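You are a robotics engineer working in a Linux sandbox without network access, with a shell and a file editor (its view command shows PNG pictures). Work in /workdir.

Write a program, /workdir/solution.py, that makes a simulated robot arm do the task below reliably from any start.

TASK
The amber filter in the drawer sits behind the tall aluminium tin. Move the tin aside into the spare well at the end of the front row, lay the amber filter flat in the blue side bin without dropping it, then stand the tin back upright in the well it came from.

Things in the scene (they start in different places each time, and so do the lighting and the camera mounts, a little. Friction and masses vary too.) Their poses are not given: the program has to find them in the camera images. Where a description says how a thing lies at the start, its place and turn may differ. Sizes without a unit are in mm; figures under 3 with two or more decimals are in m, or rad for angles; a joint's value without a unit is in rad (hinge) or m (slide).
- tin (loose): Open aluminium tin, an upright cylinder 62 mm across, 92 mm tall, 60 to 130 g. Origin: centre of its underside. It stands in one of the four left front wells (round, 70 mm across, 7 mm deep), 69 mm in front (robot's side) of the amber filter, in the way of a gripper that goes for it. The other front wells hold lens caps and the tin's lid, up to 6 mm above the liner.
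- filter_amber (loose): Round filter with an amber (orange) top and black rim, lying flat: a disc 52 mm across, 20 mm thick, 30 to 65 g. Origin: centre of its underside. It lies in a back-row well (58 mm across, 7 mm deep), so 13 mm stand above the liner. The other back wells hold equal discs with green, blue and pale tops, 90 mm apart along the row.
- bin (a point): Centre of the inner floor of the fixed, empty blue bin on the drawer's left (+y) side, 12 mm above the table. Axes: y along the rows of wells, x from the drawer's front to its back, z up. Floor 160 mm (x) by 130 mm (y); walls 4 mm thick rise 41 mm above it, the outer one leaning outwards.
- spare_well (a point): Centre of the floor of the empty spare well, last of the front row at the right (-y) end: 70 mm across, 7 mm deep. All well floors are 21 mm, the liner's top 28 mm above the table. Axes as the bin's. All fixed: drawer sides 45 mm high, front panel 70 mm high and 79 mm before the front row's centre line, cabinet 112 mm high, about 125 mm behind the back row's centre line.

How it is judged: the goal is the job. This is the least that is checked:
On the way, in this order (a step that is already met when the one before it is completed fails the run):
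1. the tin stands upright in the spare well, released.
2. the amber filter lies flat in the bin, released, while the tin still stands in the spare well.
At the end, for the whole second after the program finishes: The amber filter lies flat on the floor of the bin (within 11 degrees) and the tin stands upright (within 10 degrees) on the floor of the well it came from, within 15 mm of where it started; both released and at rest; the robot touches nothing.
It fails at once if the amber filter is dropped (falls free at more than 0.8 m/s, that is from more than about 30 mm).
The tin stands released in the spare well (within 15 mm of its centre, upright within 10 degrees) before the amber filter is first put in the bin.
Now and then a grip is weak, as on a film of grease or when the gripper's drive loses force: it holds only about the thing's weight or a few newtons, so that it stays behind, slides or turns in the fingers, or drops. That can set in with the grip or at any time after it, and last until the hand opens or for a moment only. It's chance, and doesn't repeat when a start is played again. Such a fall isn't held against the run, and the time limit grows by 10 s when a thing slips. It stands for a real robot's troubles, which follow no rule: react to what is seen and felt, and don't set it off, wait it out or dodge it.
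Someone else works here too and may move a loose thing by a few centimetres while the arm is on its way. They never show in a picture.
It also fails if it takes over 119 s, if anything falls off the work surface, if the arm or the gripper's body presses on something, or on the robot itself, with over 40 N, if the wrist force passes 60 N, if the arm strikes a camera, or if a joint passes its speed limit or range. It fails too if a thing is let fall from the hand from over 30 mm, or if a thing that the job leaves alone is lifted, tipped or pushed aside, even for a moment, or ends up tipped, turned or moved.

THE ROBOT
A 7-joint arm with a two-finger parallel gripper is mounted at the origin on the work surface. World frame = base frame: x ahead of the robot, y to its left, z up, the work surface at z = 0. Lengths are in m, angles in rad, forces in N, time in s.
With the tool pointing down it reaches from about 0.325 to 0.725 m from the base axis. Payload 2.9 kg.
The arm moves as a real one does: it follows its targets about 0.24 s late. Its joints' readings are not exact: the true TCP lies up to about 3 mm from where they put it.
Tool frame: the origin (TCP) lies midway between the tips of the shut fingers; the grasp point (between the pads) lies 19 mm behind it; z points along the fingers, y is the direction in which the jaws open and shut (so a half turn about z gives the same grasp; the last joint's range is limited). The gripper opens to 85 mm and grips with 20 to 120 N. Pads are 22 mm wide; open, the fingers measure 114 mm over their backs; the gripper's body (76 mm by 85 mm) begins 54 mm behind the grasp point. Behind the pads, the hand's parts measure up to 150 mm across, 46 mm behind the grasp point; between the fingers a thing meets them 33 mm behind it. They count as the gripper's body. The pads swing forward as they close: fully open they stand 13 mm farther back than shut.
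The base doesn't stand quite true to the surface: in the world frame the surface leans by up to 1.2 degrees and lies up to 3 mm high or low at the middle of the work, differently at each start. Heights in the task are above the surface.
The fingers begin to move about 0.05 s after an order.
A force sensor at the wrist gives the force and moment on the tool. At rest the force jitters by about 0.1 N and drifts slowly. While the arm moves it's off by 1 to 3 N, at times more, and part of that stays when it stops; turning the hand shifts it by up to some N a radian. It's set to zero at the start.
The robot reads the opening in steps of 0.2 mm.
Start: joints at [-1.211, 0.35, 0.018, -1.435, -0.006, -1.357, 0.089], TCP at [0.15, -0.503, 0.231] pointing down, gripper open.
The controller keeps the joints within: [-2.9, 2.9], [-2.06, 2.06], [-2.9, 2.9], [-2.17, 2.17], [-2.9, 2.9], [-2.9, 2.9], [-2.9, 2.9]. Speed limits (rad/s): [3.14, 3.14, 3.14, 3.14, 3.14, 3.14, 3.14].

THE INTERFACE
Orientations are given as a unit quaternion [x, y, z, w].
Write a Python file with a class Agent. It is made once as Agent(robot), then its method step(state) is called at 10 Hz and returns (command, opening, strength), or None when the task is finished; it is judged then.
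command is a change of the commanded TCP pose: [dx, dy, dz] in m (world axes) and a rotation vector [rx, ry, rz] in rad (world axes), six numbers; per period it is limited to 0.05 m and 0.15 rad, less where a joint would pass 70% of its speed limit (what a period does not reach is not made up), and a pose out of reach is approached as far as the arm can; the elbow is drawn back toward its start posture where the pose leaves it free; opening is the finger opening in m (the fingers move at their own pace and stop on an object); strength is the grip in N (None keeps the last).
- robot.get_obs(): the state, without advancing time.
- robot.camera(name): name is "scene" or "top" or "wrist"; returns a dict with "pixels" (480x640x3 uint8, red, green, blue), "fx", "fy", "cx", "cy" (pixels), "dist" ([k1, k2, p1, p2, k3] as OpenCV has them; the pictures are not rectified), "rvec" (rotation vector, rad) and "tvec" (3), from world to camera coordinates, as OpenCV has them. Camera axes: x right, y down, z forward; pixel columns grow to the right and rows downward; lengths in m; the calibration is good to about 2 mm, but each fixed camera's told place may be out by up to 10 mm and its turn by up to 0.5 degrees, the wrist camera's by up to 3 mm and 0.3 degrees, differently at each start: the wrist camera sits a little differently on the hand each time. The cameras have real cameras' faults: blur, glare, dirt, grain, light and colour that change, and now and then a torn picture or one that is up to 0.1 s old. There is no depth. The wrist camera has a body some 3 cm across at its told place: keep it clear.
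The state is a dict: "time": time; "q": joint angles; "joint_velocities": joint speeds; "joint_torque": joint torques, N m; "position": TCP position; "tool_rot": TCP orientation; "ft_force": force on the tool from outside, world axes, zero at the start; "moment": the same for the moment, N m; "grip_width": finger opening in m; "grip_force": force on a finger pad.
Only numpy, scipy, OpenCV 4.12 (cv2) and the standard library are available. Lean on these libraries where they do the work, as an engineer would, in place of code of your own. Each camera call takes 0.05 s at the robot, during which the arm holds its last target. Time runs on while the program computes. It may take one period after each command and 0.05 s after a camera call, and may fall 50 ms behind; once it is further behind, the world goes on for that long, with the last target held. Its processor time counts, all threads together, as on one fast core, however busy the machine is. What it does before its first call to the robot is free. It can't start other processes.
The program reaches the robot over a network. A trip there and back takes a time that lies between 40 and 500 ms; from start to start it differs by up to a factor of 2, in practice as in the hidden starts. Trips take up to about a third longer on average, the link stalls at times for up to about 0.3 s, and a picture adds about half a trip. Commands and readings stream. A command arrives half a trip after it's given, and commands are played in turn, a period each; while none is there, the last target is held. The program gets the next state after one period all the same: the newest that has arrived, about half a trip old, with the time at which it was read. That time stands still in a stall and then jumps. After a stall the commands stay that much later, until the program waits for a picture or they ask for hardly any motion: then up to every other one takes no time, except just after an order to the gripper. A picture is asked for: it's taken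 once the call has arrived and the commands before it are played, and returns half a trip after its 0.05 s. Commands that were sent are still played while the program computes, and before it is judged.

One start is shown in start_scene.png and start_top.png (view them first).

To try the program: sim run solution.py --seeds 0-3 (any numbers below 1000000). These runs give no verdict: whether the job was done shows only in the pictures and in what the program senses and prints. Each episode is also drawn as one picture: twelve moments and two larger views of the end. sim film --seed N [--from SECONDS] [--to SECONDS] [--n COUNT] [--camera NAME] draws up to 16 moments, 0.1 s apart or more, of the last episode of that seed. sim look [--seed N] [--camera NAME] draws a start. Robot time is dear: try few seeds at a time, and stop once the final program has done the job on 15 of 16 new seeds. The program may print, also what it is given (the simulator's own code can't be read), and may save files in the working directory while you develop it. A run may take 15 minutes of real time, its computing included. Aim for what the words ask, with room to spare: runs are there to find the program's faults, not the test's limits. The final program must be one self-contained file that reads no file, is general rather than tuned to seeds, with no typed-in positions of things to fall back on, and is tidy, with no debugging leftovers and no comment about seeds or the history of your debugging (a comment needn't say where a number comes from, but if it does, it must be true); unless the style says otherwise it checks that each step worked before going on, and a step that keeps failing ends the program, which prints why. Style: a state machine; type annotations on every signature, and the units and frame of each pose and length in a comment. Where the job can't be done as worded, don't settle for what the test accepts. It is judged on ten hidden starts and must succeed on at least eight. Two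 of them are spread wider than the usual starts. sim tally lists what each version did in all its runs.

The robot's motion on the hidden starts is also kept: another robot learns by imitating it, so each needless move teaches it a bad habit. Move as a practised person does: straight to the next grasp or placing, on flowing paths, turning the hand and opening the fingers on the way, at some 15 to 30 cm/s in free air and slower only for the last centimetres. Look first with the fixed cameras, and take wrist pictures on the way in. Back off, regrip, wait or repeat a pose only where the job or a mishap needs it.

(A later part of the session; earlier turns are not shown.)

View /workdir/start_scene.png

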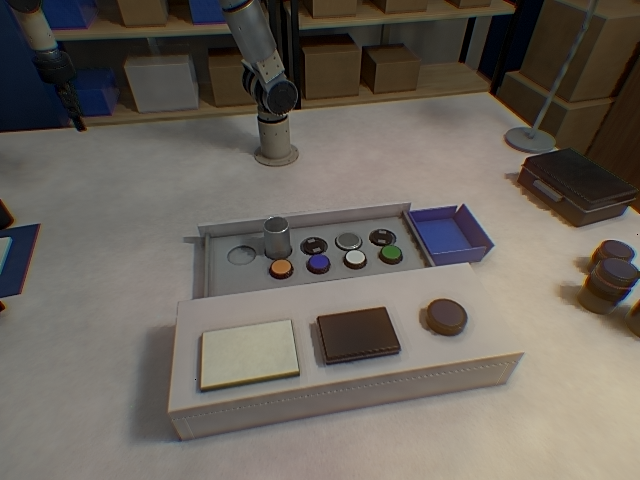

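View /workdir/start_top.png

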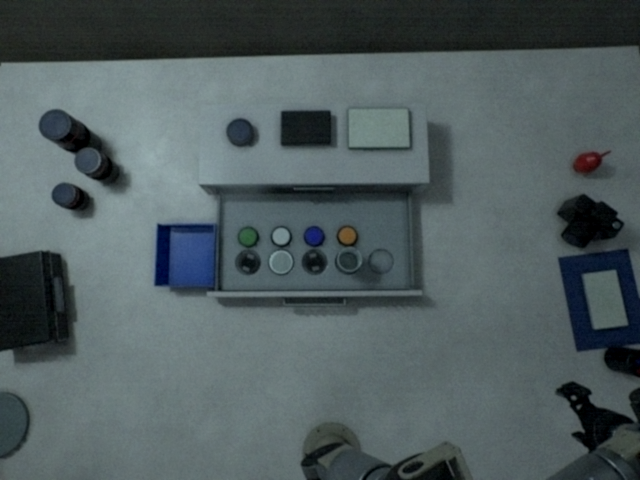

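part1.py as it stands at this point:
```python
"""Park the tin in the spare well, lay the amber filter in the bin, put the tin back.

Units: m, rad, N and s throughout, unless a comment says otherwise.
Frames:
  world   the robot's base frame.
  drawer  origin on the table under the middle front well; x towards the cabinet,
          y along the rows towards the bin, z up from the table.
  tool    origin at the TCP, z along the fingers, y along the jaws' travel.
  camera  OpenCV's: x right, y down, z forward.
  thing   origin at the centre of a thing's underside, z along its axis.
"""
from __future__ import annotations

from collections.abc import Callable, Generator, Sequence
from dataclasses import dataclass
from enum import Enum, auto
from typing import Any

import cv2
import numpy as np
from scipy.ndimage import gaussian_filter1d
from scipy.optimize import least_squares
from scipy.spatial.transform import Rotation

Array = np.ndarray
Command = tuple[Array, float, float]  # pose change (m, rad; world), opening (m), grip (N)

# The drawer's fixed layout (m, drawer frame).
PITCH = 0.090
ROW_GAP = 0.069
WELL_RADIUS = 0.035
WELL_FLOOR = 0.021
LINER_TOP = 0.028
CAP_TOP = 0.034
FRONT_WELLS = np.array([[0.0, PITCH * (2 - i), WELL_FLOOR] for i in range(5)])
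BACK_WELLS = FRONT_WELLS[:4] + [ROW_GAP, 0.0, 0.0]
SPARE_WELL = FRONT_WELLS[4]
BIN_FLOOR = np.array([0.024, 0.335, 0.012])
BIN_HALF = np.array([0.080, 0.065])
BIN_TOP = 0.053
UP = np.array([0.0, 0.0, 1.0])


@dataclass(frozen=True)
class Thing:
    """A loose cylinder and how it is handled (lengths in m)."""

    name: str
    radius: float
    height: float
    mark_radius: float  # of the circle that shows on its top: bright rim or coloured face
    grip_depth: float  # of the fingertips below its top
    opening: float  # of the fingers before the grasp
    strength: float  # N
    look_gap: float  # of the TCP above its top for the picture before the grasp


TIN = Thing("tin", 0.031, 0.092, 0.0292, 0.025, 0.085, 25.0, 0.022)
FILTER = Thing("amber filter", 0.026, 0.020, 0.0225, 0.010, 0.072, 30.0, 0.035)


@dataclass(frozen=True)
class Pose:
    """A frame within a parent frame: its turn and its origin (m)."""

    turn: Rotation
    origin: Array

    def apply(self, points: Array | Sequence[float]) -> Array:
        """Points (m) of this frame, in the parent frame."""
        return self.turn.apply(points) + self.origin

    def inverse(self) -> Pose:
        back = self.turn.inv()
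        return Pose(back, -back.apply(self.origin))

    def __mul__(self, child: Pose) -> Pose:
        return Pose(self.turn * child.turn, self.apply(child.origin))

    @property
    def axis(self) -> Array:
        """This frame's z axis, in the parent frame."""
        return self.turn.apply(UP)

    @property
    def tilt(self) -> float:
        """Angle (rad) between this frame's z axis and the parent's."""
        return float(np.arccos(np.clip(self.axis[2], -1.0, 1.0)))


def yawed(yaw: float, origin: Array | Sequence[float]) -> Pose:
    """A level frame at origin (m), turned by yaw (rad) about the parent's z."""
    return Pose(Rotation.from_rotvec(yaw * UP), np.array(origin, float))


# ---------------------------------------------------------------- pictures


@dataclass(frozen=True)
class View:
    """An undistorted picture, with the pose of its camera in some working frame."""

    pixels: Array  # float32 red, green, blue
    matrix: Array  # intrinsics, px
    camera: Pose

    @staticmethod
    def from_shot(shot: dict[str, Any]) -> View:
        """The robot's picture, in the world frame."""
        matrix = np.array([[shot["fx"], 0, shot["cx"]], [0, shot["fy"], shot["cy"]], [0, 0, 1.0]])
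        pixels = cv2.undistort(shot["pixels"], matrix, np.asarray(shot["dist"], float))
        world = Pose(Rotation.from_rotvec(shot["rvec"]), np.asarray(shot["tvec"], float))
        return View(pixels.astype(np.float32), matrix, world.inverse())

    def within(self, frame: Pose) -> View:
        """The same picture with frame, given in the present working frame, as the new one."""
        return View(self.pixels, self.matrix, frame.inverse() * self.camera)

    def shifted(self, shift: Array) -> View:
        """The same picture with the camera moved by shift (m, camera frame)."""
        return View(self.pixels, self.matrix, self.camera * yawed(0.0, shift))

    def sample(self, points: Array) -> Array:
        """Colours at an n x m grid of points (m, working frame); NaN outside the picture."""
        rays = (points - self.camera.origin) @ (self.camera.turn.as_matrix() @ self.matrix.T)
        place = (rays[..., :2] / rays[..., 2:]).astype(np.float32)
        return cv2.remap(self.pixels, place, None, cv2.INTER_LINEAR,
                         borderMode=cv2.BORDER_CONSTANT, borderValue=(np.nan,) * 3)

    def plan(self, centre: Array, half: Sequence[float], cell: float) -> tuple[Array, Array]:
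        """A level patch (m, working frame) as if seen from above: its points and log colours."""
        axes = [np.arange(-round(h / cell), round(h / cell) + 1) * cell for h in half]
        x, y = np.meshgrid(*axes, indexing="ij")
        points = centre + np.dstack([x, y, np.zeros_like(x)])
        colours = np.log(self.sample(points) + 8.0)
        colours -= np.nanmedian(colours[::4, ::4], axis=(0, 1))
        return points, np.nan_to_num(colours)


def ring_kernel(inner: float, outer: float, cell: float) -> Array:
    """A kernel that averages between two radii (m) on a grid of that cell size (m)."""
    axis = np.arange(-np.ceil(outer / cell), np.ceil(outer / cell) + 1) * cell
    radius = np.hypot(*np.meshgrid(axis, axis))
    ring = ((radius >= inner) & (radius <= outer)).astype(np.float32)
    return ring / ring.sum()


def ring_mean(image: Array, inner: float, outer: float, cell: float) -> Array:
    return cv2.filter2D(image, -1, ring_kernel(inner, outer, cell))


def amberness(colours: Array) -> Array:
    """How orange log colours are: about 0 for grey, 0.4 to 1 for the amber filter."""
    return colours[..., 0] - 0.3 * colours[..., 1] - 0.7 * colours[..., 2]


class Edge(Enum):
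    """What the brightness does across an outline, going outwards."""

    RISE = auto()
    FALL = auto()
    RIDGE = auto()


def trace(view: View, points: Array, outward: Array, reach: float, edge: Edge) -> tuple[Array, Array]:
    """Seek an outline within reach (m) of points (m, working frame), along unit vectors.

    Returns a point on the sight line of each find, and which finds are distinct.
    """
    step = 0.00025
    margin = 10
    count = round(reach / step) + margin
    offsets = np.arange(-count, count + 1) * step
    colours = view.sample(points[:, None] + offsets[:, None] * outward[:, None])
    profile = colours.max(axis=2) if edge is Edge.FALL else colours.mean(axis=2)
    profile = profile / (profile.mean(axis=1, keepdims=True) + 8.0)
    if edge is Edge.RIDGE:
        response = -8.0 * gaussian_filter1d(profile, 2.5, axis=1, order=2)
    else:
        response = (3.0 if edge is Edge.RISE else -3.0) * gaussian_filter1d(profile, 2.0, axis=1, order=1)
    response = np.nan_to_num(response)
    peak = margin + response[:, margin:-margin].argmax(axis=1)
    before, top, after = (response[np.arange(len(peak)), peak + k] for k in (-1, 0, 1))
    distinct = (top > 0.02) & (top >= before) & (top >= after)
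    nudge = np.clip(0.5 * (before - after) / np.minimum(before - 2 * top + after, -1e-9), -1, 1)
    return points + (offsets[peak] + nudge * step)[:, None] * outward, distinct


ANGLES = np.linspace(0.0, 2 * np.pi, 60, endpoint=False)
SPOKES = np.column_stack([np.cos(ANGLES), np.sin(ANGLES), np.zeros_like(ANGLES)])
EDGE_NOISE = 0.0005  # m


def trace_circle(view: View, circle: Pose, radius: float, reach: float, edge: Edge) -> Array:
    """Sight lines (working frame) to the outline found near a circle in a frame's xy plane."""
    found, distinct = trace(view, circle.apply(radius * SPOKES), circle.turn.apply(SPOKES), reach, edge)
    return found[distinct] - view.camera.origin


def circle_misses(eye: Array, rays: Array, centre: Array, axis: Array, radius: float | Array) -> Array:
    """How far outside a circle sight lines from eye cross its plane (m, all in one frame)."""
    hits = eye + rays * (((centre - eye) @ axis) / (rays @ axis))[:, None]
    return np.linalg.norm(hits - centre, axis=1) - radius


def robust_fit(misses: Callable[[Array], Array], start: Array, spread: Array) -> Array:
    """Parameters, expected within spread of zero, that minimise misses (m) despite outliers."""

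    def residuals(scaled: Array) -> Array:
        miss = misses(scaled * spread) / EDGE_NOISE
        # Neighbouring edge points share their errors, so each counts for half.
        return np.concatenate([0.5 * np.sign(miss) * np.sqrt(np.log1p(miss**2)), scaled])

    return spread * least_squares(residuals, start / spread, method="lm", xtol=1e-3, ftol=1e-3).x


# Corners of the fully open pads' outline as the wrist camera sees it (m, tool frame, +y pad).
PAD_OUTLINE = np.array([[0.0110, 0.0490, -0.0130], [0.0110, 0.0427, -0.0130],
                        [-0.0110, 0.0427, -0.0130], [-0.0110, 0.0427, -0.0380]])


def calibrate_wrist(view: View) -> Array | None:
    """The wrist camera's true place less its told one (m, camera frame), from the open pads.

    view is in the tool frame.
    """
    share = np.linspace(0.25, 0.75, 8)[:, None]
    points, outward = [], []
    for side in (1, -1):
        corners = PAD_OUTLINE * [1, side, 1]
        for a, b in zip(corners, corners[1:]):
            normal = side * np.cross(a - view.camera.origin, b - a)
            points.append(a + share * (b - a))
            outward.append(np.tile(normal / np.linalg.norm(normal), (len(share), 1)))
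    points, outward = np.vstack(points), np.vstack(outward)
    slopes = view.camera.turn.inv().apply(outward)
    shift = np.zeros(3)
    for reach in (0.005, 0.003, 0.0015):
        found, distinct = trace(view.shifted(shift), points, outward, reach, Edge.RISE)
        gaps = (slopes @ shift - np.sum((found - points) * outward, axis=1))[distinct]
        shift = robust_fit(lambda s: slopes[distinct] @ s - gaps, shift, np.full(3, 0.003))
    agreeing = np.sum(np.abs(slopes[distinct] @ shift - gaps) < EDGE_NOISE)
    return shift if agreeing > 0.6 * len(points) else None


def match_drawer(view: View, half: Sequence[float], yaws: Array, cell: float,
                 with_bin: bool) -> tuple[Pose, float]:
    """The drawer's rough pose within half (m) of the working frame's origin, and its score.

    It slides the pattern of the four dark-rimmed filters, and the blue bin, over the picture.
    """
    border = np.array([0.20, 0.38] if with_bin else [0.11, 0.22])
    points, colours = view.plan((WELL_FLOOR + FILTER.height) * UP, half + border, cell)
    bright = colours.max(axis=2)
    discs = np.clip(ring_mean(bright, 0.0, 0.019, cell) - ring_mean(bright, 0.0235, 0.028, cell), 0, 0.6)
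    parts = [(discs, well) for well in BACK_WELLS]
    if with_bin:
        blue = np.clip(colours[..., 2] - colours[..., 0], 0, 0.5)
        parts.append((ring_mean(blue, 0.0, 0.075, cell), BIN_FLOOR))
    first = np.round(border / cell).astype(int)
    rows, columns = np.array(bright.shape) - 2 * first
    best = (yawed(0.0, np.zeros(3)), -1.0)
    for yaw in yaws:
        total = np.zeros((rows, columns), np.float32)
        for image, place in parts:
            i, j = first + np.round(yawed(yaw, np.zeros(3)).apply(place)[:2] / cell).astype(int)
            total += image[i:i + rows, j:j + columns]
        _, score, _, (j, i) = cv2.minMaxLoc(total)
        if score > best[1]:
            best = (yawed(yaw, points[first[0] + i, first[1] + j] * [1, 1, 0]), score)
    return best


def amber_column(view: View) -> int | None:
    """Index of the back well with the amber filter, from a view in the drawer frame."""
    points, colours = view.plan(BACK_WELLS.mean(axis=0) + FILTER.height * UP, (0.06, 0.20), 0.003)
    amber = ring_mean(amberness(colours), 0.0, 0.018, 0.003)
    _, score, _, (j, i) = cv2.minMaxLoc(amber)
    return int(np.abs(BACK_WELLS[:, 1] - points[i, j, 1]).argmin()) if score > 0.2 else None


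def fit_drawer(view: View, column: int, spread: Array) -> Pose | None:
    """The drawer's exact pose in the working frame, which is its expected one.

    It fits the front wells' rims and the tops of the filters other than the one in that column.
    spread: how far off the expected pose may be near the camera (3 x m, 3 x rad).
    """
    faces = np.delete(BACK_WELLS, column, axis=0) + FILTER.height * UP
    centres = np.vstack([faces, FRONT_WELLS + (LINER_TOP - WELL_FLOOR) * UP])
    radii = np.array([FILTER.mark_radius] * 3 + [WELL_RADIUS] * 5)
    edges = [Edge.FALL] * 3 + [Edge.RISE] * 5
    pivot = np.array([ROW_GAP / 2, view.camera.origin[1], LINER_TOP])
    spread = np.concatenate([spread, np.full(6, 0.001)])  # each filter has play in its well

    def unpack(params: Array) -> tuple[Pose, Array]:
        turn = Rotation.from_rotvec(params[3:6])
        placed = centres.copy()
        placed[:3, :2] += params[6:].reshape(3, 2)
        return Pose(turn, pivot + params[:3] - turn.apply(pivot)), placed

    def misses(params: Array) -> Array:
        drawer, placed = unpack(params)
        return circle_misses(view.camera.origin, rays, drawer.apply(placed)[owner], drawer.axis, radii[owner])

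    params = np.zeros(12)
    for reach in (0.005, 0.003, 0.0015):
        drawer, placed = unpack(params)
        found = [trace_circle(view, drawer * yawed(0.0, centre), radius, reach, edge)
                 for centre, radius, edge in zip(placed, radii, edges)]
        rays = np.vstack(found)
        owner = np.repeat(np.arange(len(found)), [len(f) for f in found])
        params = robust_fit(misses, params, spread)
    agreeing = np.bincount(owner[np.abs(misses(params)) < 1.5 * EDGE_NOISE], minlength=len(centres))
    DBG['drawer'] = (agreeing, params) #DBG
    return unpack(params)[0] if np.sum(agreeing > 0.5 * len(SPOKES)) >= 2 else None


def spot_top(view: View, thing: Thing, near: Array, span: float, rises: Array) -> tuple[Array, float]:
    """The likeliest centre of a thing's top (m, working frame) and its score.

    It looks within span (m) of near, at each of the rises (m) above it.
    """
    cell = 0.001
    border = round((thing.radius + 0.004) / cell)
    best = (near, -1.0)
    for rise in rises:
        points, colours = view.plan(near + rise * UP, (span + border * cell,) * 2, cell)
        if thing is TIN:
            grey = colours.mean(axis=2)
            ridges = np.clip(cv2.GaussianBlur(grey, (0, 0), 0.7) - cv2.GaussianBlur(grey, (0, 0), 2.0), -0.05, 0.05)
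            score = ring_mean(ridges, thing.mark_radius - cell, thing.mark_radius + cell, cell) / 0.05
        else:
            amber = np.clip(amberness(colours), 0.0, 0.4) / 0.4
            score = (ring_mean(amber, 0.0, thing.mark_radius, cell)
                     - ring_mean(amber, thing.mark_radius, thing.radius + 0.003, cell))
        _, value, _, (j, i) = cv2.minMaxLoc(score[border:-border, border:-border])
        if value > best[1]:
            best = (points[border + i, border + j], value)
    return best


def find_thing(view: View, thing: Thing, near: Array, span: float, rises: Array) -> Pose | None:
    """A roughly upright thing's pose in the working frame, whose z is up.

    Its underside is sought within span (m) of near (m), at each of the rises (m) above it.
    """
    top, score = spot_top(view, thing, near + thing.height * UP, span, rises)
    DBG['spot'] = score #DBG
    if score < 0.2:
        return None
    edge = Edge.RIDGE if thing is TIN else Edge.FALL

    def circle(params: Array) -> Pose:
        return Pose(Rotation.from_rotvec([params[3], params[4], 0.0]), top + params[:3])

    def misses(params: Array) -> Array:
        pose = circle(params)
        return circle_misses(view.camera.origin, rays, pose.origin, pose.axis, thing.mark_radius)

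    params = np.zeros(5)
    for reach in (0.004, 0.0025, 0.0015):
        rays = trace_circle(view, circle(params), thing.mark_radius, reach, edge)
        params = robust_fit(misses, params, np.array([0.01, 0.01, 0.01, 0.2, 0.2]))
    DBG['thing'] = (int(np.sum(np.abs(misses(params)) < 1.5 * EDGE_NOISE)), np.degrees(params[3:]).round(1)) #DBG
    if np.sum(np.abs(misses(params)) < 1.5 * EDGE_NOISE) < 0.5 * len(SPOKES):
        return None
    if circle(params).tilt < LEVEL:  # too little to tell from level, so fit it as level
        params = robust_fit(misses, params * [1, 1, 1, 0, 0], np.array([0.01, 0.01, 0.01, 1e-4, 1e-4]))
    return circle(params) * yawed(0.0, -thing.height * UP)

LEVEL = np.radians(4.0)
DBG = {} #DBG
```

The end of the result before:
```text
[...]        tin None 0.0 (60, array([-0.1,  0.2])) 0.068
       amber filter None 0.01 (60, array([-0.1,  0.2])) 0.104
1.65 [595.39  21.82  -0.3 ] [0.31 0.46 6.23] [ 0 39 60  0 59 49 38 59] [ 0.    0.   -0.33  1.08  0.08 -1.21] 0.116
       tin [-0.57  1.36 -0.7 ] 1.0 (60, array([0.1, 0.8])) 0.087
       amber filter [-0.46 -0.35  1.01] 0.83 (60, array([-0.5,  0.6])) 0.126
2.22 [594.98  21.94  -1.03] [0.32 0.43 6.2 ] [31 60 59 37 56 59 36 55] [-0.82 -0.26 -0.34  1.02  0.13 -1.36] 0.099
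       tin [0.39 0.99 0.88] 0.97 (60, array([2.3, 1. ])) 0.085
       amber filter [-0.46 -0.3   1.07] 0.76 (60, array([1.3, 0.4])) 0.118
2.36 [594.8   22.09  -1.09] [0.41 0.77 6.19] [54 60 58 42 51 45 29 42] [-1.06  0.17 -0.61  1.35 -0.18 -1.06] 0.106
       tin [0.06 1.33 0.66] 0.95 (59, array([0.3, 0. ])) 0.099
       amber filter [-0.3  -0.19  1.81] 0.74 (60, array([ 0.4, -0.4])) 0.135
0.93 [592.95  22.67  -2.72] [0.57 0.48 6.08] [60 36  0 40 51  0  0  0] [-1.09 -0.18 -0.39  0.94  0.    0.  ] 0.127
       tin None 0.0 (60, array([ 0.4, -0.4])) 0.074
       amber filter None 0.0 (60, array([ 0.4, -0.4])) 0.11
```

```bash
cd /workdir; python3 - <<'E'
s=open('part1.py').read()
s=s.replace("""np.array([[0.0110, 0.0490, -0.0130], [0.0110, 0.0427, -0.0130],
                        [-0.0110, 0.0427, -0.0130], [-0.0110, 0.0427, -0.0380]])""","""np.array([[0.0087, 0.0490, -0.0140], [0.0087, 0.0427, -0.0140],
                        [-0.0112, 0.0427, -0.0140], [-0.0112, 0.0427, -0.0390]])""")
s=s.replace("\nLEVEL = np.radians(4.0)\n","\n")
s=s.replace("EDGE_NOISE = 0.0005  # m\n","EDGE_NOISE = 0.0005  # m\nLEVEL = np.radians(4.0)  # a smaller tilt can't be told from none in a picture\n")
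s=s.replace("  # too little to tell from level, so fit it as level","")
s=s.replace("from collections.abc","from collections import deque\nfrom collections.abc")
s=s.replace("""        rays = (points - self.camera.origin) @ (self.camera.turn.as_matrix() @ self.matrix.T)
        place = (rays[..., :2] / rays[..., 2:]).astype(np.float32)
""","""        to_pixels = self.matrix @ self.camera.turn.inv().as_matrix()
        homogeneous = np.column_stack([to_pixels, -to_pixels @ self.camera.origin])
        place = cv2.perspectiveTransform(points.astype(np.float32), homogeneous)
""")
s=s.replace("""        colours -= np.nanmedian(colours[::4, ::4], axis=(0, 1))
""","""        seen = colours[::4, ::4][np.isfinite(colours[::4, ::4, 0])]
        if len(seen):
            colours -= np.median(seen, axis=0)
""")
open('part1.py','w').write(s)
E
cat > part2.py <<'E'


# ---------------------------------------------------------------- where things rest and fingers fit

DOWN = Rotation.from_rotvec([np.pi, 0.0, 0.0])  # tool in the drawer frame, jaws along the rows
DRAWER_FRONT, DRAWER_BACK, DRAWER_SIDE = -0.075, 0.190, 0.250  # inner faces (m, drawer frame)


def in_bin(place: Array) -> bool:
    """Whether a point (m, drawer frame) is over the bin's floor."""
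    return bool(np.all(np.abs(place - BIN_FLOOR)[:2] < BIN_HALF))


def seated(thing: Thing, pose: Pose, eye: Array) -> Pose:
    """A resting thing's pose (drawer frame), its height taken from the floor it lies on, if known.

    A picture gives the sight line from eye (m, drawer frame) far better than the distance along it.
    """
    if pose.tilt > LEVEL:
        return pose
    sight = pose.apply(thing.height * UP) - eye

    def at_height(height: float) -> Array:
        return pose.origin + sight * (height - pose.origin[2]) / sight[2]

    wells = np.vstack([FRONT_WELLS, BACK_WELLS])
    if in_bin(pose.origin):
        floor = BIN_FLOOR[2]
    elif np.linalg.norm(wells - at_height(WELL_FLOOR), axis=1).min() < 0.010:
        floor = WELL_FLOOR
    else:
        floor = LINER_TOP
    return Pose(pose.turn, at_height(floor)) if abs(pose.origin[2] - floor) < 0.006 else pose


def tip_setback(opening: float) -> float:
    """How far the fingertips stand behind the TCP (m) at an opening (m)."""
    return 0.0569 - float(np.sqrt(0.0571**2 - (opening / 2 - 0.0048) ** 2))


def clearance(points: Array, column: int, tin: Array | None) -> float:
    """Least level distance (m) from points (m, drawer frame) to what stands as high as they do.

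    column: that of the tin's own well and the amber filter's; tin: where it stands, if not handled.
    """
    discs = [(well, FILTER.radius + 0.002, WELL_FLOOR + FILTER.height) for well in np.delete(BACK_WELLS, column, 0)]
    discs += [(well, WELL_RADIUS, CAP_TOP) for well in np.delete(FRONT_WELLS[:4], column, 0)]
    if tin is not None:
        discs.append((tin, TIN.radius, tin[2] + TIN.height))
    gaps = [(np.linalg.norm((points - centre)[:, :2], axis=1) - radius, top) for centre, radius, top in discs]
    bin_walls = np.abs(np.max(np.abs(points - BIN_FLOOR)[:, :2] - BIN_HALF, axis=1))
    gaps += [(bin_walls, BIN_TOP), (np.abs(np.abs(points[:, 1]) - DRAWER_SIDE - 0.005) - 0.005, 0.045),
             (np.abs(points[:, 0] - DRAWER_FRONT + 0.007) - 0.007, 0.070), (DRAWER_BACK - points[:, 0], 0.112)]
    return float(min(np.where(points[:, 2] < top + 0.002, gap, np.inf).min() for gap, top in gaps))


def plan_grasp(thing: Thing, pose: Pose, column: int, tin: Array | None) -> Pose:
    """The tool's pose (drawer frame) around a thing at pose: along its axis, turned to fit."""
    depth = thing.grip_depth + tip_setback(2 * thing.radius)
    half, tip = thing.opening / 2, -tip_setback(thing.opening)
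    # Half width, distance from the axis and height (m, tool frame): fingers, links, body.
    corners = [(0.011, half, tip), (0.011, half + 0.015, tip), (0.020, 0.075, -0.060), (0.038, 0.043, -0.073)]
    hand = np.array([[i * x, j * y, z] for x, y, z in corners for i in (-1, 0, 1) for j in (-1, 1)])
    yaws = sorted(np.radians(np.arange(-90, 91, 10)), key=abs)
    grasps = [pose * yawed(yaw, (thing.height - depth) * UP) * Pose(DOWN, np.zeros(3)) for yaw in yaws]
    return max(grasps, key=lambda grasp: min(clearance(grasp.apply(hand), column, tin), 0.004))


# ---------------------------------------------------------------- motion

PERIOD = 0.1  # s
FAST, BRISK, SLOW = 0.27, 0.13, 0.05  # m/s: in free air, close to things, the last centimetre
TURN_SPEED = 0.8  # rad/s
SMOOTHING = np.array([1.0, 3.0, 4.0, 3.0, 1.0]) / 12  # weights of the latest set points

Leg = tuple[Pose, float]  # a tool pose (world) and the speed to it (m/s)
Motion = Generator[Command, None, bool]


def never() -> bool:
    return False


class Arm:
    """Streams smooth commands and keeps track of the commanded tool pose (world frame)."""

    def __init__(self, state: dict[str, Any]) -> None:
        self.state = state
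        self.opening = TIN.opening  # m
        self.strength = TIN.strength  # N
        self.sent = self.pose
        self.set_points = deque([self.sent] * len(SMOOTHING), maxlen=len(SMOOTHING))

    @property
    def pose(self) -> Pose:
        """The measured tool pose (world)."""
        return Pose(Rotation.from_quat(self.state["tool_rot"]), np.array(self.state["position"], float))

    @property
    def goal(self) -> Pose:
        """The tool pose (world) at which the arm would come to rest."""
        return self.set_points[-1]

    @property
    def force(self) -> Array:
        """On the tool (N, world axes)."""
        return np.array(self.state["ft_force"], float)

    def synchronise(self) -> None:
        """At rest in free air, take the measured pose for the commanded one."""
        self.sent = self.pose
        self.set_points.extend([self.sent] * len(SMOOTHING))

    def command(self, set_point: Pose) -> Command:
        """One period's command; averaging the set points rounds off corners, starts and stops."""
        self.set_points.append(set_point)
        turn = Rotation.concatenate([p.turn for p in self.set_points]).mean(SMOOTHING)
        origin = SMOOTHING @ np.array([p.origin for p in self.set_points])
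        change = np.concatenate([origin - self.sent.origin, (turn * self.sent.turn.inv()).as_rotvec()])
        self.sent = Pose(turn, origin)
        return change, self.opening, self.strength

    def hold(self, periods: int) -> Generator[Command, None, None]:
        for _ in range(periods):
            yield self.command(self.goal)

    def move(self, legs: Sequence[Leg], stop: Callable[[], bool] = never) -> Motion:
        """Run through the legs, leaving the next move to flow on; False if stop cut it short."""
        for end, speed in legs:
            start = self.goal
            shift, turn = end.origin - start.origin, (end.turn * start.turn.inv()).as_rotvec()
            periods = round(max(np.linalg.norm(shift) / speed, np.linalg.norm(turn) / TURN_SPEED) / PERIOD + 0.25)
            for share in np.linspace(0.0, 1.0, max(periods, 1) + 1)[1:]:
                if stop():
                    return False
                turned = Rotation.from_rotvec(share * turn) * start.turn
                yield self.command(Pose(turned, start.origin + share * shift))
        return True

    def rest(self, periods: int, stop: Callable[[], bool] = never) -> Motion:
        """Finish the move and give the arm some periods to catch up; False if stop cut it short."""
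        for _ in range(len(SMOOTHING) - 1 + periods):
            if stop():
                return False
            yield self.command(self.goal)
        return True

    def wait(self, done: Callable[[], bool], periods: int) -> Motion:
        """Hold until done, for at most so many periods; whether it came about."""
        for _ in range(periods):
            if done():
                return True
            yield self.command(self.goal)
        return done()

    def pressed(self, limit: float) -> Callable[[], bool]:
        """A test of whether the tool's force has changed by more than limit (N) since now."""
        baseline = self.force
        return lambda: bool(np.linalg.norm(self.force - baseline) > limit)


# ---------------------------------------------------------------- the job


class State(Enum):
    SURVEY = auto()  # find the drawer with the top camera
    APPROACH = auto()  # go above the thing and locate it with the wrist camera
    SEARCH = auto()  # look further afield for a thing that is not where it was expected
    GRASP = auto()
    CARRY = auto()  # lift it and bring it above its place
    PLACE = auto()  # see how it hangs in the hand and set it down
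    RELEASE = auto()  # let go and check how it rests
    WITHDRAW = auto()
    DONE = auto()


class Failure(Exception):
    """The job can't go on."""


Step = Generator[Command, None, State]

MAX_SETBACKS = 5  # for each of the three transfers
CONTACT = 12.0  # N, a change of force that means the hand or its load has met something
WORK_CENTRE = yawed(0.0, [0.55, 0.0, 0.0])  # middle of the arm's reach (world), where the search is centred
ABOVE_TIN = WELL_FLOOR + TIN.height + TIN.look_gap  # TCP height (m, drawer frame) that clears the tin
ABOVE_WALLS = 0.075  # TCP height (m, drawer frame) that clears the bin and all that lies in the drawer


class Agent:
    """A state machine: each state is a generator of commands that returns the next state."""

    def __init__(self, robot: Any) -> None:
        cv2.setNumThreads(1)
        self.robot = robot
        self.arm: Arm
        self.program: Generator[Command, None, None] | None = None
        self.mount = yawed(0.0, np.zeros(3))  # told wrist camera pose, tool frame
        self.mount_error = np.zeros(3)  # m, camera frame
        self.drawer = WORK_CENTRE  # world frame
        self.drawer_fitted = False  # whether a wrist picture has confirmed it
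        self.column = 0  # of the amber filter's well and the tin's
        self.transfers: deque[tuple[Thing, Array]] = deque()  # what goes where (m, drawer frame)
        self.places: dict[Thing, Pose] = {}  # last known, drawer frame
        self.held = yawed(0.0, np.zeros(3))  # the carried thing, tool frame
        self.setbacks = 0

    def step(self, state: dict[str, Any]) -> Command | None:
        if self.program is None:
            self.arm = Arm(state)
            self.program = self.run()
        self.arm.state = state
        return next(self.program, None)

    def run(self) -> Generator[Command, None, None]:
        handlers: dict[State, Callable[[], Step]] = {
            State.SURVEY: self.survey, State.APPROACH: self.approach, State.SEARCH: self.search,
            State.GRASP: self.grasp, State.CARRY: self.carry, State.PLACE: self.place,
            State.RELEASE: self.release, State.WITHDRAW: self.withdraw}
        state = State.SURVEY
        try:
            while state is not State.DONE:
                self.log(state) #DBG
                state = yield from handlers[state]()
            print("Done: the amber filter lies in the bin and the tin is back in its well.")
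        except Failure as failure:
            print(f"Gave up in {state.name}: {failure}.")

    def log(self, *a): pass #DBG
    @property
    def thing(self) -> Thing:
        return self.transfers[0][0]

    @property
    def destination(self) -> Array:
        """Of the present transfer (m, drawer frame)."""
        return self.transfers[0][1]

    def setback(self, reason: str) -> None:
        """Report a step that didn't work, and end the job if that keeps happening."""
        self.setbacks += 1
        if self.setbacks > MAX_SETBACKS:
            raise Failure(f"{reason}, after {MAX_SETBACKS} other setbacks in this transfer")
        print(f"{self.arm.state['time']:.1f} s: {reason}.")

    # ---- sensing

    def holding(self) -> bool:
        """Whether the fingers stand as far apart as the thing is wide."""
        return abs(self.arm.state["grip_width"] - 2 * self.thing.radius) < 0.005

    def lost(self) -> bool:
        return not self.holding()

    def wrist_view(self) -> tuple[View, Pose]:
        """A wrist picture and the tool's pose when it was taken, both in the world frame."""
        view = View.from_shot(self.robot.camera("wrist"))
        return view.shifted(self.mount_error), view.camera * self.mount.inverse()

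    def update_drawer(self, view: View) -> bool:
        """Correct the drawer's pose from a wrist view (world frame); whether it was recognised."""
        expected = self.drawer
        if self.drawer_fitted:
            spread = np.array([0.002, 0.002, 0.002, 0.003, 0.003, 0.003])
        else:
            spread = np.array([0.010, 0.010, 0.010, 0.012, 0.008, 0.020])
            rough, _ = match_drawer(view.within(expected), (0.036, 0.036), np.radians([-1.5, 0, 1.5]), 0.002, False)
            expected = expected * rough
        correction = fit_drawer(view.within(expected), self.column, spread)
        self.log('  drawer', DBG['drawer'][0], DBG['drawer'][1][:6] * 1000) #DBG
        if correction is not None:
            self.drawer, self.drawer_fitted = expected * correction, True
        return correction is not None

    def locate(self, view: View, span: float) -> bool:
        """Seek the resting thing within span (m) of its last known place, in a world-frame view."""
        view = view.within(self.drawer)
        near = self.places[self.thing].origin * [1, 1, 0] + WELL_FLOOR * UP
        rises = np.array([0.0, 0.007, 0.014] if self.thing is TIN else [0.0])
        pose = find_thing(view, self.thing, near, span, rises)
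        self.log('  locate', None if pose is None else (pose.origin - near) * 1000, DBG['spot'], DBG.get('thing')) #DBG
        if pose is not None:
            self.places[self.thing] = seated(self.thing, pose, view.camera.origin)
        return pose is not None

    def delivered(self) -> bool:
        """Whether the thing was last seen resting level on the floor of its destination."""
        pose = self.places[self.thing]
        offset = pose.origin - self.destination
        within = np.linalg.norm(offset[:2]) < 0.007 if self.thing is TIN else in_bin(pose.origin)
        return bool(within and pose.tilt < LEVEL and abs(offset[2]) < 0.002)

    # ---- paths

    def tool_at(self, place: Array, height: float) -> Pose:
        """The tool pointing down (world) over a place, at a height (m, drawer frame)."""
        return self.drawer * Pose(DOWN, np.array([place[0], place[1], height]))

    def raised(self, pose: Pose, height: float) -> Pose:
        """A tool pose (world), moved straight up or down to a height (m, drawer frame)."""
        return Pose(pose.turn, pose.origin + (height - self.height_of(pose)) * self.drawer.axis)

    def height_of(self, pose: Pose) -> float:
        """Of a world pose (m, drawer frame)."""
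        return float(self.drawer.inverse().apply(pose.origin)[2])

    def route(self, end: Pose) -> list[Leg]:
        """Legs for the empty hand to a pose (world): up and out, then clear of the tin on the way."""
        start = self.arm.goal
        tin = self.drawer.apply(self.places[TIN].origin)
        at_tin = np.linalg.norm((start.origin - tin)[:2]) < 0.06
        exit_height = ABOVE_TIN if at_tin else ABOVE_WALLS
        legs: list[Leg] = []
        if self.height_of(start) < exit_height - 0.005:
            start = self.raised(start, exit_height)
            legs.append((start, BRISK))
        shift = end.origin - start.origin
        share = 0.08 / max(float(np.linalg.norm(shift[:2])), 1e-6)
        if share < 1.0 and at_tin and self.height_of(end) < self.height_of(start):
            legs.append((self.raised(Pose(start.turn, start.origin + share * shift), self.height_of(start)), FAST))
        elif self.thing is TIN and self.height_of(start) < self.height_of(end) - 0.005:
            level = end.origin - min(2 * share, 1.0) * shift
            legs.append((self.raised(Pose(end.turn, level), self.height_of(end)), FAST))
        return legs + [(end, FAST)]

    def over_destination(self, gap: float) -> Pose:
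        """The tool pose (world) that holds the thing upright, gap (m) above its destination."""
        upright, _ = Rotation.align_vectors(UP, DOWN.apply(self.held.axis))
        turn = upright * DOWN
        return self.drawer * Pose(turn, self.destination + gap * UP - turn.apply(self.held.origin))

    def next_transfer(self) -> State:
        self.transfers.popleft()
        self.setbacks = 0
        return State.APPROACH if self.transfers else State.WITHDRAW

    # ---- states

    def survey(self) -> Step:
        """Find the drawer and the amber filter from above, and the wrist camera's place on the hand."""
        top = View.from_shot(self.robot.camera("top"))
        wrist = View.from_shot(self.robot.camera("wrist"))
        self.arm.state = self.robot.get_obs()
        wrist = wrist.within(self.arm.pose)
        mount_error = calibrate_wrist(wrist)
        rough, score = match_drawer(top.within(WORK_CENTRE), (0.21, 0.33), np.radians(np.arange(-30, 31)), 0.003, True)
        self.drawer = WORK_CENTRE * rough
        column = amber_column(top.within(self.drawer))
        self.log('  survey', self.drawer.origin * 1000, score, column, mount_error if mount_error is None else mount_error * 1000) #DBG
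        if score < 1.2 or column is None:
            self.setback("the top picture doesn't show the drawer with the amber filter")
            yield from self.arm.hold(1)
            return State.SURVEY
        self.mount, self.column = wrist.camera, column
        if mount_error is not None:
            self.mount_error = mount_error
        self.places = {TIN: yawed(0.0, FRONT_WELLS[column]), FILTER: yawed(0.0, BACK_WELLS[column])}
        self.transfers.extend([(TIN, SPARE_WELL), (FILTER, BIN_FLOOR), (TIN, FRONT_WELLS[column])])
        return State.APPROACH

    def approach(self) -> Step:
        expected = self.places[self.thing].origin
        height = max(expected[2], WELL_FLOOR) + self.thing.height + self.thing.look_gap
        legs = self.route(self.tool_at(expected, height))
        yield from self.arm.move(legs[:1])
        self.arm.opening = self.thing.opening
        yield from self.arm.move(legs[1:])
        yield from self.arm.rest(2)
        view, tool = self.wrist_view()
        self.update_drawer(view)
        found = self.drawer_fitted and self.locate(view, 0.05)
        self.arm.state = self.robot.get_obs()
        self.log('  sync', (self.arm.pose.origin - self.arm.sent.origin) * 1000, (tool.origin - self.arm.sent.origin) * 1000) #DBG
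        self.arm.synchronise()
        if not self.drawer_fitted:
            self.setback("the wrist picture doesn't show the wells")
            return State.APPROACH
        if not found:
            self.setback(f"the {self.thing.name} is not where it was expected")
            return State.SEARCH
        if self.delivered():
            return self.next_transfer()
        off = np.linalg.norm((self.places[self.thing].origin - expected)[:2])
        return State.GRASP if off < 0.03 else State.APPROACH

    def search(self) -> Step:
        """Look down from higher up: here first, then over the middle and the ends of the drawer."""
        for place in (self.places[self.thing].origin, FRONT_WELLS[2], BIN_FLOOR, SPARE_WELL):
            end = self.tool_at(place, ABOVE_TIN + 0.05)
            yield from self.arm.move([(self.raised(self.arm.goal, ABOVE_TIN + 0.05), FAST), (end, FAST)])
            self.arm.opening = TIN.opening
            yield from self.arm.rest(2)
            self.places[self.thing] = yawed(0.0, place)
            if self.locate(self.wrist_view()[0], 0.18):
                return State.APPROACH
        raise Failure(f"the {self.thing.name} is nowhere to be seen with its top up")

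    def grasp(self) -> Step:
        arm, thing = self.arm, self.thing
        place = self.places[thing]
        grasp = self.drawer * plan_grasp(thing, place, self.column, None if thing is TIN else self.places[TIN].origin)

        def backed_off(distance: float) -> Pose:
            return grasp * yawed(0.0, -distance * UP)

        arm.opening, arm.strength = thing.opening, thing.strength
        bumped = arm.pressed(CONTACT)
        legs = [(backed_off(thing.grip_depth + 0.012), BRISK), (backed_off(0.008), BRISK), (grasp, SLOW)]
        if not ((yield from arm.move(legs, bumped)) and (yield from arm.rest(1, bumped))):
            self.setback(f"the hand met something on its way down to the {thing.name}")
            return State.APPROACH
        arm.opening = 0.0
        yield from arm.wait(lambda: arm.state["grip_force"] > 0.5 * thing.strength, 15)
        self.log('  grasped', arm.state['grip_width'], arm.state['grip_force'], arm.force, (arm.pose.origin - grasp.origin) * 1000) #DBG
        if not self.holding() or arm.state["grip_force"] < 0.5 * thing.strength:
            self.setback(f"the fingers have no firm hold on the {thing.name}")
            yield from self.open_hand(thing.opening)
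            return State.APPROACH
        held = grasp.inverse() * self.drawer * place
        self.held = Pose(held.turn, held.origin * [1, 0, 1])  # closing centres it between the pads
        return State.CARRY

    def open_hand(self, opening: float) -> Motion:
        """Open to a width (m) and wait for the fingers."""
        self.arm.opening = opening
        return (yield from self.arm.wait(lambda: self.arm.state["grip_width"] > opening - 0.004, 20))

    def carry(self) -> Step:
        """Lift it by more than the grip's depth first: if it stays behind, it isn't dragged along."""
        arm = self.arm
        underside = CAP_TOP + TIN.grip_depth + 0.003 if self.thing is TIN else BIN_TOP + 0.012
        lift = max(underside - self.height_of(arm.goal * self.held), self.thing.grip_depth + 0.008)
        lifted = self.raised(arm.goal, self.height_of(arm.goal) + lift)
        legs = [(lifted, BRISK), (self.over_destination(underside - self.destination[2]), FAST)]
        if (yield from arm.move(legs, self.lost)) and (yield from arm.rest(3, self.lost)):
            return State.PLACE
        return self.slipped()

    def slipped(self) -> State:
        """Expect the thing below where the hand was when the fingers closed on nothing."""
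        self.setback(f"the {self.thing.name} slipped from the fingers")
        below = self.drawer.inverse().apply(self.arm.pose.origin)
        self.places[self.thing] = yawed(0.0, [below[0], below[1], LINER_TOP])
        self.arm.opening = self.thing.opening
        return State.APPROACH

    def place(self) -> Step:
        arm, thing = self.arm, self.thing
        view, tool = self.wrist_view()
        self.update_drawer(view)
        tool = self.drawer.inverse() * tool
        seen = find_thing(view.within(self.drawer), thing, (tool * self.held).origin, 0.015,
                          np.arange(-thing.grip_depth, 0.006, 0.005))
        self.log('  inhand', self.held.origin * 1000, None if seen is None else (tool.inverse() * seen).origin * 1000, DBG['spot'], DBG.get('thing')) #DBG
        if seen is not None:
            self.held = tool.inverse() * seen
        arm.state = self.robot.get_obs()
        self.log('  sync', (self.arm.pose.origin - self.arm.sent.origin) * 1000, (self.drawer.apply(tool.origin) - self.arm.sent.origin) * 1000) #DBG
        arm.synchronise()
        bumped = arm.pressed(CONTACT)

        def stop() -> bool:
            return bumped() or self.lost()

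        legs = [(self.over_destination(0.014), BRISK), (self.over_destination(0.0), SLOW)]
        if (yield from arm.move(legs, stop)):
            yield from arm.rest(2, stop)
        if self.lost():
            return self.slipped()
        if bumped() and self.height_of(arm.pose * self.held) > self.destination[2] + 0.004:
            self.setback(f"the {thing.name} met something on its way down")
            return State.CARRY
        return State.RELEASE

    def release(self) -> Step:
        arm, thing = self.arm, self.thing
        self.log('  set', arm.force, (arm.pose.origin - arm.goal.origin) * 1000) #DBG
        self.places[thing] = yawed(0.0, self.destination)
        arm.opening = thing.opening
        yield from arm.hold(3)
        view, _ = self.wrist_view()
        found = self.locate(view, 0.03)
        arm.state = self.robot.get_obs()
        if not (yield from self.open_hand(thing.opening)):
            raise Failure("the fingers don't open")
        if found and self.delivered():
            return self.next_transfer()
        self.setback(f"the {thing.name} doesn't seem to rest level in its place")
        return State.APPROACH

    def withdraw(self) -> Step:
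        yield from self.arm.move([(self.raised(self.arm.goal, ABOVE_TIN + 0.02), BRISK)])
        yield from self.arm.rest(2)
        return State.DONE
E
cat > hooks.py <<'E'


import pickle, os
np.set_printoptions(precision=2, suppress=True, linewidth=170)
_A = Agent
class _Rob:
    def __init__(s, r, a): s.r = r; s.a = a
    def get_obs(s): return s.r.get_obs()
    def camera(s, n):
        k = s.r.camera(n); s.a.pics.append((n, k, s.a.arm.state['time'], s.a.drawer.turn.as_rotvec(), s.a.drawer.origin, s.a.mount_error)); return k
class Agent(_A):
    def __init__(s, robot):
        s.pics = []; s.trace = []
        super().__init__(_Rob(robot, s))
    def log(s, *a): print('%.1f' % s.arm.state['time'], *[round(float(x), 4) if isinstance(x, (float, np.floating)) else x for x in a])
    def step(s, st):
        c = super().step(st)
        s.trace.append((st, s.arm.sent.origin, s.arm.opening))
        if c is None:
            from scipy.spatial.transform import Rotation
            k = s.pics[0][1]['tvec']; name = 'r%04d' % (int(abs(k[0] * 1e7)) % 10000)
            pickle.dump((s.trace, s.pics), open('/workdir/data/%s.pkl' % name, 'wb')); print(name)
        return c
E
cat > build.sh <<'E'
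cat part1.py part2.py hooks.py > dev.py
cat part1.py part2.py | grep -v '#DBG' | python3 -c "import sys,re;print(re.sub(r'\n{4,}','\n\n\n',sys.stdin.read()),end='')" > solution.py
E
sh build.sh; OMP_NUM_THREADS=1 python3 t1.py 2>&1 | head -20; sim run dev.py --seeds 0-1
```

```text
[475. -54.   0.] 2.22 1 0.165 [-1.75 -1.27  0.66]
[ 598. -120.    0.] 2.51 2 0.136 [-0.88  1.77 -1.84]
[514.   6.   0.] 2.79 2 0.132 [-1.13 -1.46 -1.05]
[586.  33.   0.] 2.56 3 0.147 [ 1.18 -0.71  0.04]
[505. -48.   0.] 2.67 1 0.191 [-0.82  0.41  1.39]
[ 598. -180.    0.] 2.58 2 0.202 [-1.71 -0.11  1.91]
[544.  51.   0.] 2.61 3 0.186 [-0.01  0.31  0.87]
[595. -78.   0.] 2.42 0 0.199 [-1.48  2.91 -0.4 ]
[547. 111.   0.] 2.83 1 0.202 [ 0.29 -0.32  0.52]
[ 604. -123.    0.] 2.51 1 0.189 [ 1.04 -0.72 -1.57]
[580. -12.   0.] 2.56 0 0.215 [-1.99  0.31  0.5 ]
[553.  -3.   0.] 2.07 1 0.156 [-1.65 -1.43 -1.06]
[-0.74 -0.02 -0.  ] [1.06 1.26 1.14]
1.77 [469.41 -53.56   3.67] [ 0.46 -0.05 -6.4 ] [ 0 60 60  0 20 56 40 59] [0.   0.   0.12 1.43 0.59 0.74] 0.272
       tin None 0.23 (5, array([ 0.4, -3.4])) 0.111
       amber filter [ 1.45 -0.9   0.55] 0.59 (32, array([-0.7,  1.2])) 0.179
2.33 [467.92 -52.73   1.22] [ 1.15  0.1  -6.68] [60 54 59 60 29 56 36 55] [ 0.96  0.3  -0.08  0.98  0.63  0.27] 0.091
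       tin [ 0.93 -1.41 -0.2 ] 0.91 (55, array([3.1, 2.2])) 0.079
       amber filter [ 1.17 -1.52  3.93] 0.85 (60, array([ 0.4, -0.2])) 0.111
2.29 [468.06 -52.45   1.12] [ 1.08 -0.03 -6.66] [59 60 38 50 27 46 32 60] [ 0.69  0.18 -0.16  0.82  0.34  0.01] 0.09
seed 0: ran (29.3 s, 0.52 s of it while the program computed)
  peaks (forces smoothed over 0.04 s; joint_speed as a share of its limit): {'wrist_N': 15.16, 'joint_speed': 0.17}
  printed:
    0.0 State.SURVEY
    1.1   survey [475. -54.   0.] 2.2192 1 [-1.75 -1.23  0.49]
    1.1 State.APPROACH
    4.1   drawer [60 56 60 59 28 55 35 30] [-1.94 -0.66  2.02 17.63 -0.18 -2.22]
    4.1   locate [-4.32  4.26 -1.71] 0.8793 (54, array([3.7, 3.1]))
    4.8   sync [-4.53 -4.51  5.87] [-9.04 -7.44  7.16]
    4.8 State.GRASP
    6.6   grasped 0.0629 27.8117 [-1.03 -0.02 16.88] [0.58 2.92 0.54]
    6.6 State.CARRY
    8.7 State.PLACE
    8.7   drawer [ 0 60 60  0 19 55 39 23] [ 1.6  -0.67  2.42 -1.84  0.    0.36]
    8.7   inhand [-0.   -0.   60.83] [-16.86   9.99  62.02] 0.5568 (40, array([-6.2,  7.1]))
    9.4   sync [ 1.91  3.51 -0.38] [3.19 8.08 0.39]
    10.5 State.RELEASE
    10.5   set [-1.13 -0.98 -0.35] [-2.7  -5.08 11.29]
    10.8   locate [13.33 -0.36 13.91] 0.5961 (31, array([-1.7,  3. ]))
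    11.5 s: the tin doesn't seem to rest level in its place.
    11.5 State.APPROACH
    12.8   drawer [ 0 58 60  0 31 55 39  2] [ 0.53 -0.1   1.22 -2.88  0.18  0.85]
    12.8   locate None 0.4019 (25, array([-2.2,  3.9]))
    13.5   sync [-0.96 -2.07 -0.05] [-1.11 -1.54  0.21]
    13.5 s: the tin is not where it was expected.
    13.5 State.SEARCH
    14.4   locate [  4.17 125.35  -7.95] 0.4577 (33, array([-6.6,  3. ]))
    14.4 State.APPROACH
    16.1   drawer [38 60 41 49 54 59 60 17] [-0.83  0.61 -0.89  0.1  -0.38 -0.8 ]
    16.1   locate None 0.4171 (27, array([11.9, -8.5]))
    16.9   sync [0.99 0.29 1.49] [ 0.86 -3.38  3.03]
    16.9 s: the tin is not where it was expected.
    16.9 State.SEARCH
    17.8   locate [  9.77 172.71 -11.74] 0.5027 (33, array([-3.1, -2.7]))
    17.8 State.APPROACH
    19.9   drawer [60 57 60 60 59 56 34 13] [-1.14  0.3  -1.78  2.33 -0.19 -0.12]
    19.9   locate None 0.411 (28, array([  8.5, -13.5]))
    20.5   sync [-1.59  0.24 -1.22] [-4.17 -7.79  1.99]
    20.5 s: the tin is not where it was expected.
    20.5 State.SEARCH
    21.4   locate [  -4.56 -163.41  -22.68] 0.498 (47, array([-0.9, -0.4]))
    21.4 State.APPROACH
    23.4   drawer [55 60 60 49 60 58 55 17] [ 1.08 -0.4   1.89 -1.09  0.42 -0.37]
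    23.4   locate None 0.4469 (18, array([-3.8,  3.3]))
    24.1   sync [1.72 3.55 0.73] [1.67 2.47 3.08]
    24.1 s: the tin is not where it was expected.
    24.1 State.SEARCH
    25.0   locate [ -1.57 178.56 -22.75] 0.4974 (43, array([-1.9, -1.2]))
    25.0 State.APPROACH
    26.9   drawer [60 57 59 60 60 57 35  6] [-1.23  0.36 -1.87  0.99 -0.39  0.29]
    26.9   locate None 0.4163 (16, array([ 2.3, -1.1]))
    27.8   sync [-1.62 -4.08 -0.95] [-1.31 -7.09  1.56]
    Gave up in APPROACH: the tin is not where it was expected, after 5 other setbacks in this transfer.
    r7550
seed 1: ran (48.98 s, 0.14 s of it while the program computed)
  peaks (forces smoothed over 0.04 s; joint_speed as a share of its limit): {'wrist_N': 32.84, 'joint_speed': 0.22}
  printed:
    0.0 State.SURVEY
    0.9   survey [586.  33.   0.] 2.5563 3 [ 1.19 -0.7   0.04]
    0.9 State.APPROACH
    4.0   drawer [17 60 60 31 57 56 35 56] [ 0.77  2.77 -1.92  6.51  6.62  3.33]
    4.0   locate [0.52 1.1  0.73] 0.9704 (60, array([2.2, 0.6]))
    4.6   sync [-1.27 -7.83  3.45] [-2.27  0.91  4.79]
    4.6 State.GRASP
    6.4   grasped 0.0623 27.271 [ 1.41 -0.22 10.81] [2.52 2.55 0.58]
    6.4 State.CARRY
    7.8 State.PLACE
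    7.8   drawer [ 0  0 60  0 31 54 57 32] [ 0.47 -0.39  0.58 -0.59  2.02 -0.1 ]
    7.8   inhand [-0.    0.   60.83] [-9.67 -6.27 60.89] 0.5819 (44, array([4., 4.]))
    8.4   sync [ 3.4  11.31 -0.71] [ 2.87 10.43 -0.58]
    9.5 State.RELEASE
    9.5   set [ 0.31  1.41 -0.83] [-1.68 -3.4   6.95]
    9.8   locate [-1.1  -7.21 10.69] 0.4714 (34, array([-6.7,  5.2]))
    10.5 s: the tin doesn't seem to rest level in its place.
    10.5 State.APPROACH
    11.6   drawer [ 0  0 59  0 29 57 57 19] [ 0.39 -0.05  0.33 -0.39  1.26  0.97]
    11.6   locate [6.02 0.74 3.04] 0.495 (60, array([-6.6, -5.7]))
    12.3   sync [-1.16 -5.16  0.44] [-1.4  -8.18  1.6 ]
    12.3 State.GRASP
    14.2   grasped 0.0623 27.4474 [0.43 1.93 4.86] [ 0.15 -0.78  0.72]
    14.2 State.CARRY
    15.4 State.PLACE
    15.4   drawer [ 0  0 60  0 23 54 60 28] [-0.13 -0.07 -0.1  -0.33  0.86 -0.32]
    15.4   inhand [ 0.    0.   60.83] [-6.58 -3.33 60.83] 0.4965 (42, array([1.3, 3.9]))
    16.0   sync [ 0.34  2.18 -0.35] [-1.42 -3.83  0.01]
    17.1 State.RELEASE
    17.1   set [ 0.52  1.32 -1.12] [-1.42 -4.6   8.73]
    17.4   locate [-1.37 -8.24 11.09] 0.4925 (33, array([-7.5,  5.6]))
    18.0 s: the tin doesn't seem to rest level in its place.
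    18.0 State.APPROACH
    19.2   drawer [ 0  0 60  0 35 54 57 16] [ 0.19  0.03  0.12 -0.34  1.09  0.79]
    19.2   locate [7.37 2.49 3.33] 0.4925 (60, array([-6.3, -6.3]))
    19.8   sync [-1.04 -3.99  0.05] [0.86 2.62 0.51]
    19.8 State.GRASP
    21.7   grasped 0.0623 27.2061 [-0.24  1.28  3.52] [0.82 1.08 0.82]
    21.7 State.CARRY
    22.8 State.PLACE
    22.8   drawer [ 0  0 59  0 20 53 59 31] [-0.17 -0.01 -0.11 -0.16  0.74 -0.72]
    22.8   inhand [ 0.   -0.   60.83] [-11.12   7.79  59.27] 0.5437 (38, array([-6.3,  5.4]))
    23.5   sync [ 0.62  2.65 -0.06] [-1.61 -4.13  0.18]
    24.6 State.RELEASE
    24.6   set [ 0.67  1.02 -1.39] [-2.4  -7.02 10.89]
    24.8   locate None 0.2994 (23, array([7.1, 0. ]))
    25.5 s: the tin doesn't seem to rest level in its place.
    25.5 State.APPROACH
    26.6   drawer [ 0  0 60  0 35 56 59 11] [-0.06 -0.05  0.16 -0.31  1.13 -0.4 ]
    26.6   locate [6.2  5.34 3.06] 0.4672 (58, array([ 4.4, -6.7]))
    27.4   sync [-0.72 -3.59  0.04] [1.61 4.34 0.82]
    27.4 State.GRASP
    29.1   grasped 0.0621 26.8689 [2.31 2.32 2.78] [ 1.13 -0.09  1.73]
    29.1 State.CARRY
    30.3 State.PLACE
    30.3   drawer [ 0  0 60  0 31 54 57 31] [-0.08  0.11 -0.45  0.62  0.67  0.13]
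    30.3   inhand [-0.   -0.   60.83] [-11.06   8.73  60.26] 0.574 (40, array([-6.1,  4.3]))
    30.8   sync [ 0.66  3.26 -0.08] [ 1.68  7.71 -0.02]
    31.9 State.RELEASE
    31.9   set [-0.59 -0.31 -0.63] [-3.23 -9.59 11.73]
    32.2   locate None 0.3079 (19, array([2.4, 1.7]))
    32.9 s: the tin doesn't seem to rest level in its place.
    32.9 State.APPROACH
    34.1   drawer [ 0  7 58  0 36 55 57 13] [ 0.13 -0.1   0.28  0.16  0.16 -0.15]
    34.1   locate [-6.14  6.56 11.54] 0.3773 (36, array([4.8, 8. ]))
    34.7   sync [ 0.37 -0.1   1.38] [2.6  5.88 3.08]
    34.7 State.GRASP
    36.5   grasped 0.0619 27.6143 [1.01 0.82 2.13] [-0.23 -2.93 -0.15]
    36.5 State.CARRY
    37.7 State.PLACE
    37.7   drawer [ 0  0 59  0 27 54 59 10] [ 0.03 -0.02 -0.09 -0.26  0.54  0.38]
    37.7   inhand [ 0.   -0.   60.83] None 0.5315 (29, array([-0.6,  1. ]))
    38.3   sync [ 0.76  3.12 -1.61] [ 1.18  3.38 -1.64]
    39.4 State.RELEASE
    39.4   set [ 0.29  1.73 -0.88] [-1.02 -4.7  14.94]
    39.7   locate [7.74 0.78 9.62] 0.4958 (32, array([-3.2,  1.4]))
    40.2 s: the tin doesn't seem to rest level in its place.
    40.2 State.APPROACH
    41.5   drawer [ 0  0 59  0 36 53 59 10] [ 0.04  0.09  0.17 -0.6   0.74  0.02]
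    41.5   locate [-1.24  0.05 12.72] 0.3915 (34, array([0.5, 2.9]))
    42.1   sync [-0.96 -3.56  2.37] [-1.54 -3.85  1.36]
    42.1 State.GRASP
    43.8   grasped 0.0619 27.5575 [0.91 1.33 5.22] [ 0.06 -0.37 -1.13]
    43.8 State.CARRY
    44.9 State.PLACE
    44.9   drawer [ 0  0 60  0 25 54 57 27] [ 0.05 -0.28  0.3  -0.73  0.11  0.04]
    44.9   inhand [ 0.   -0.   60.83] [-1.04 -0.99 69.55] 0.6253 (48, array([ 0.1, -6.2]))
    45.5   sync [ 0.94 -0.19 -1.66] [ 2.15 -0.45 -0.9 ]
    46.6 State.RELEASE
    46.6   set [ 0.15  1.31 -0.49] [-1.86  0.33  9.68]
    46.9   locate [-1.59 -3.07  1.71] 0.5969 (47, array([-4.4, -3.2]))
    Gave up in RELEASE: the tin doesn't seem to rest level in its place, after 5 other setbacks in this transfer.
    r7361
seed 0 drawn, picture: /workdir/pics/film_17_0.png
seed 1 drawn, picture: /workdir/pics/film_17_1.png
2 run
```

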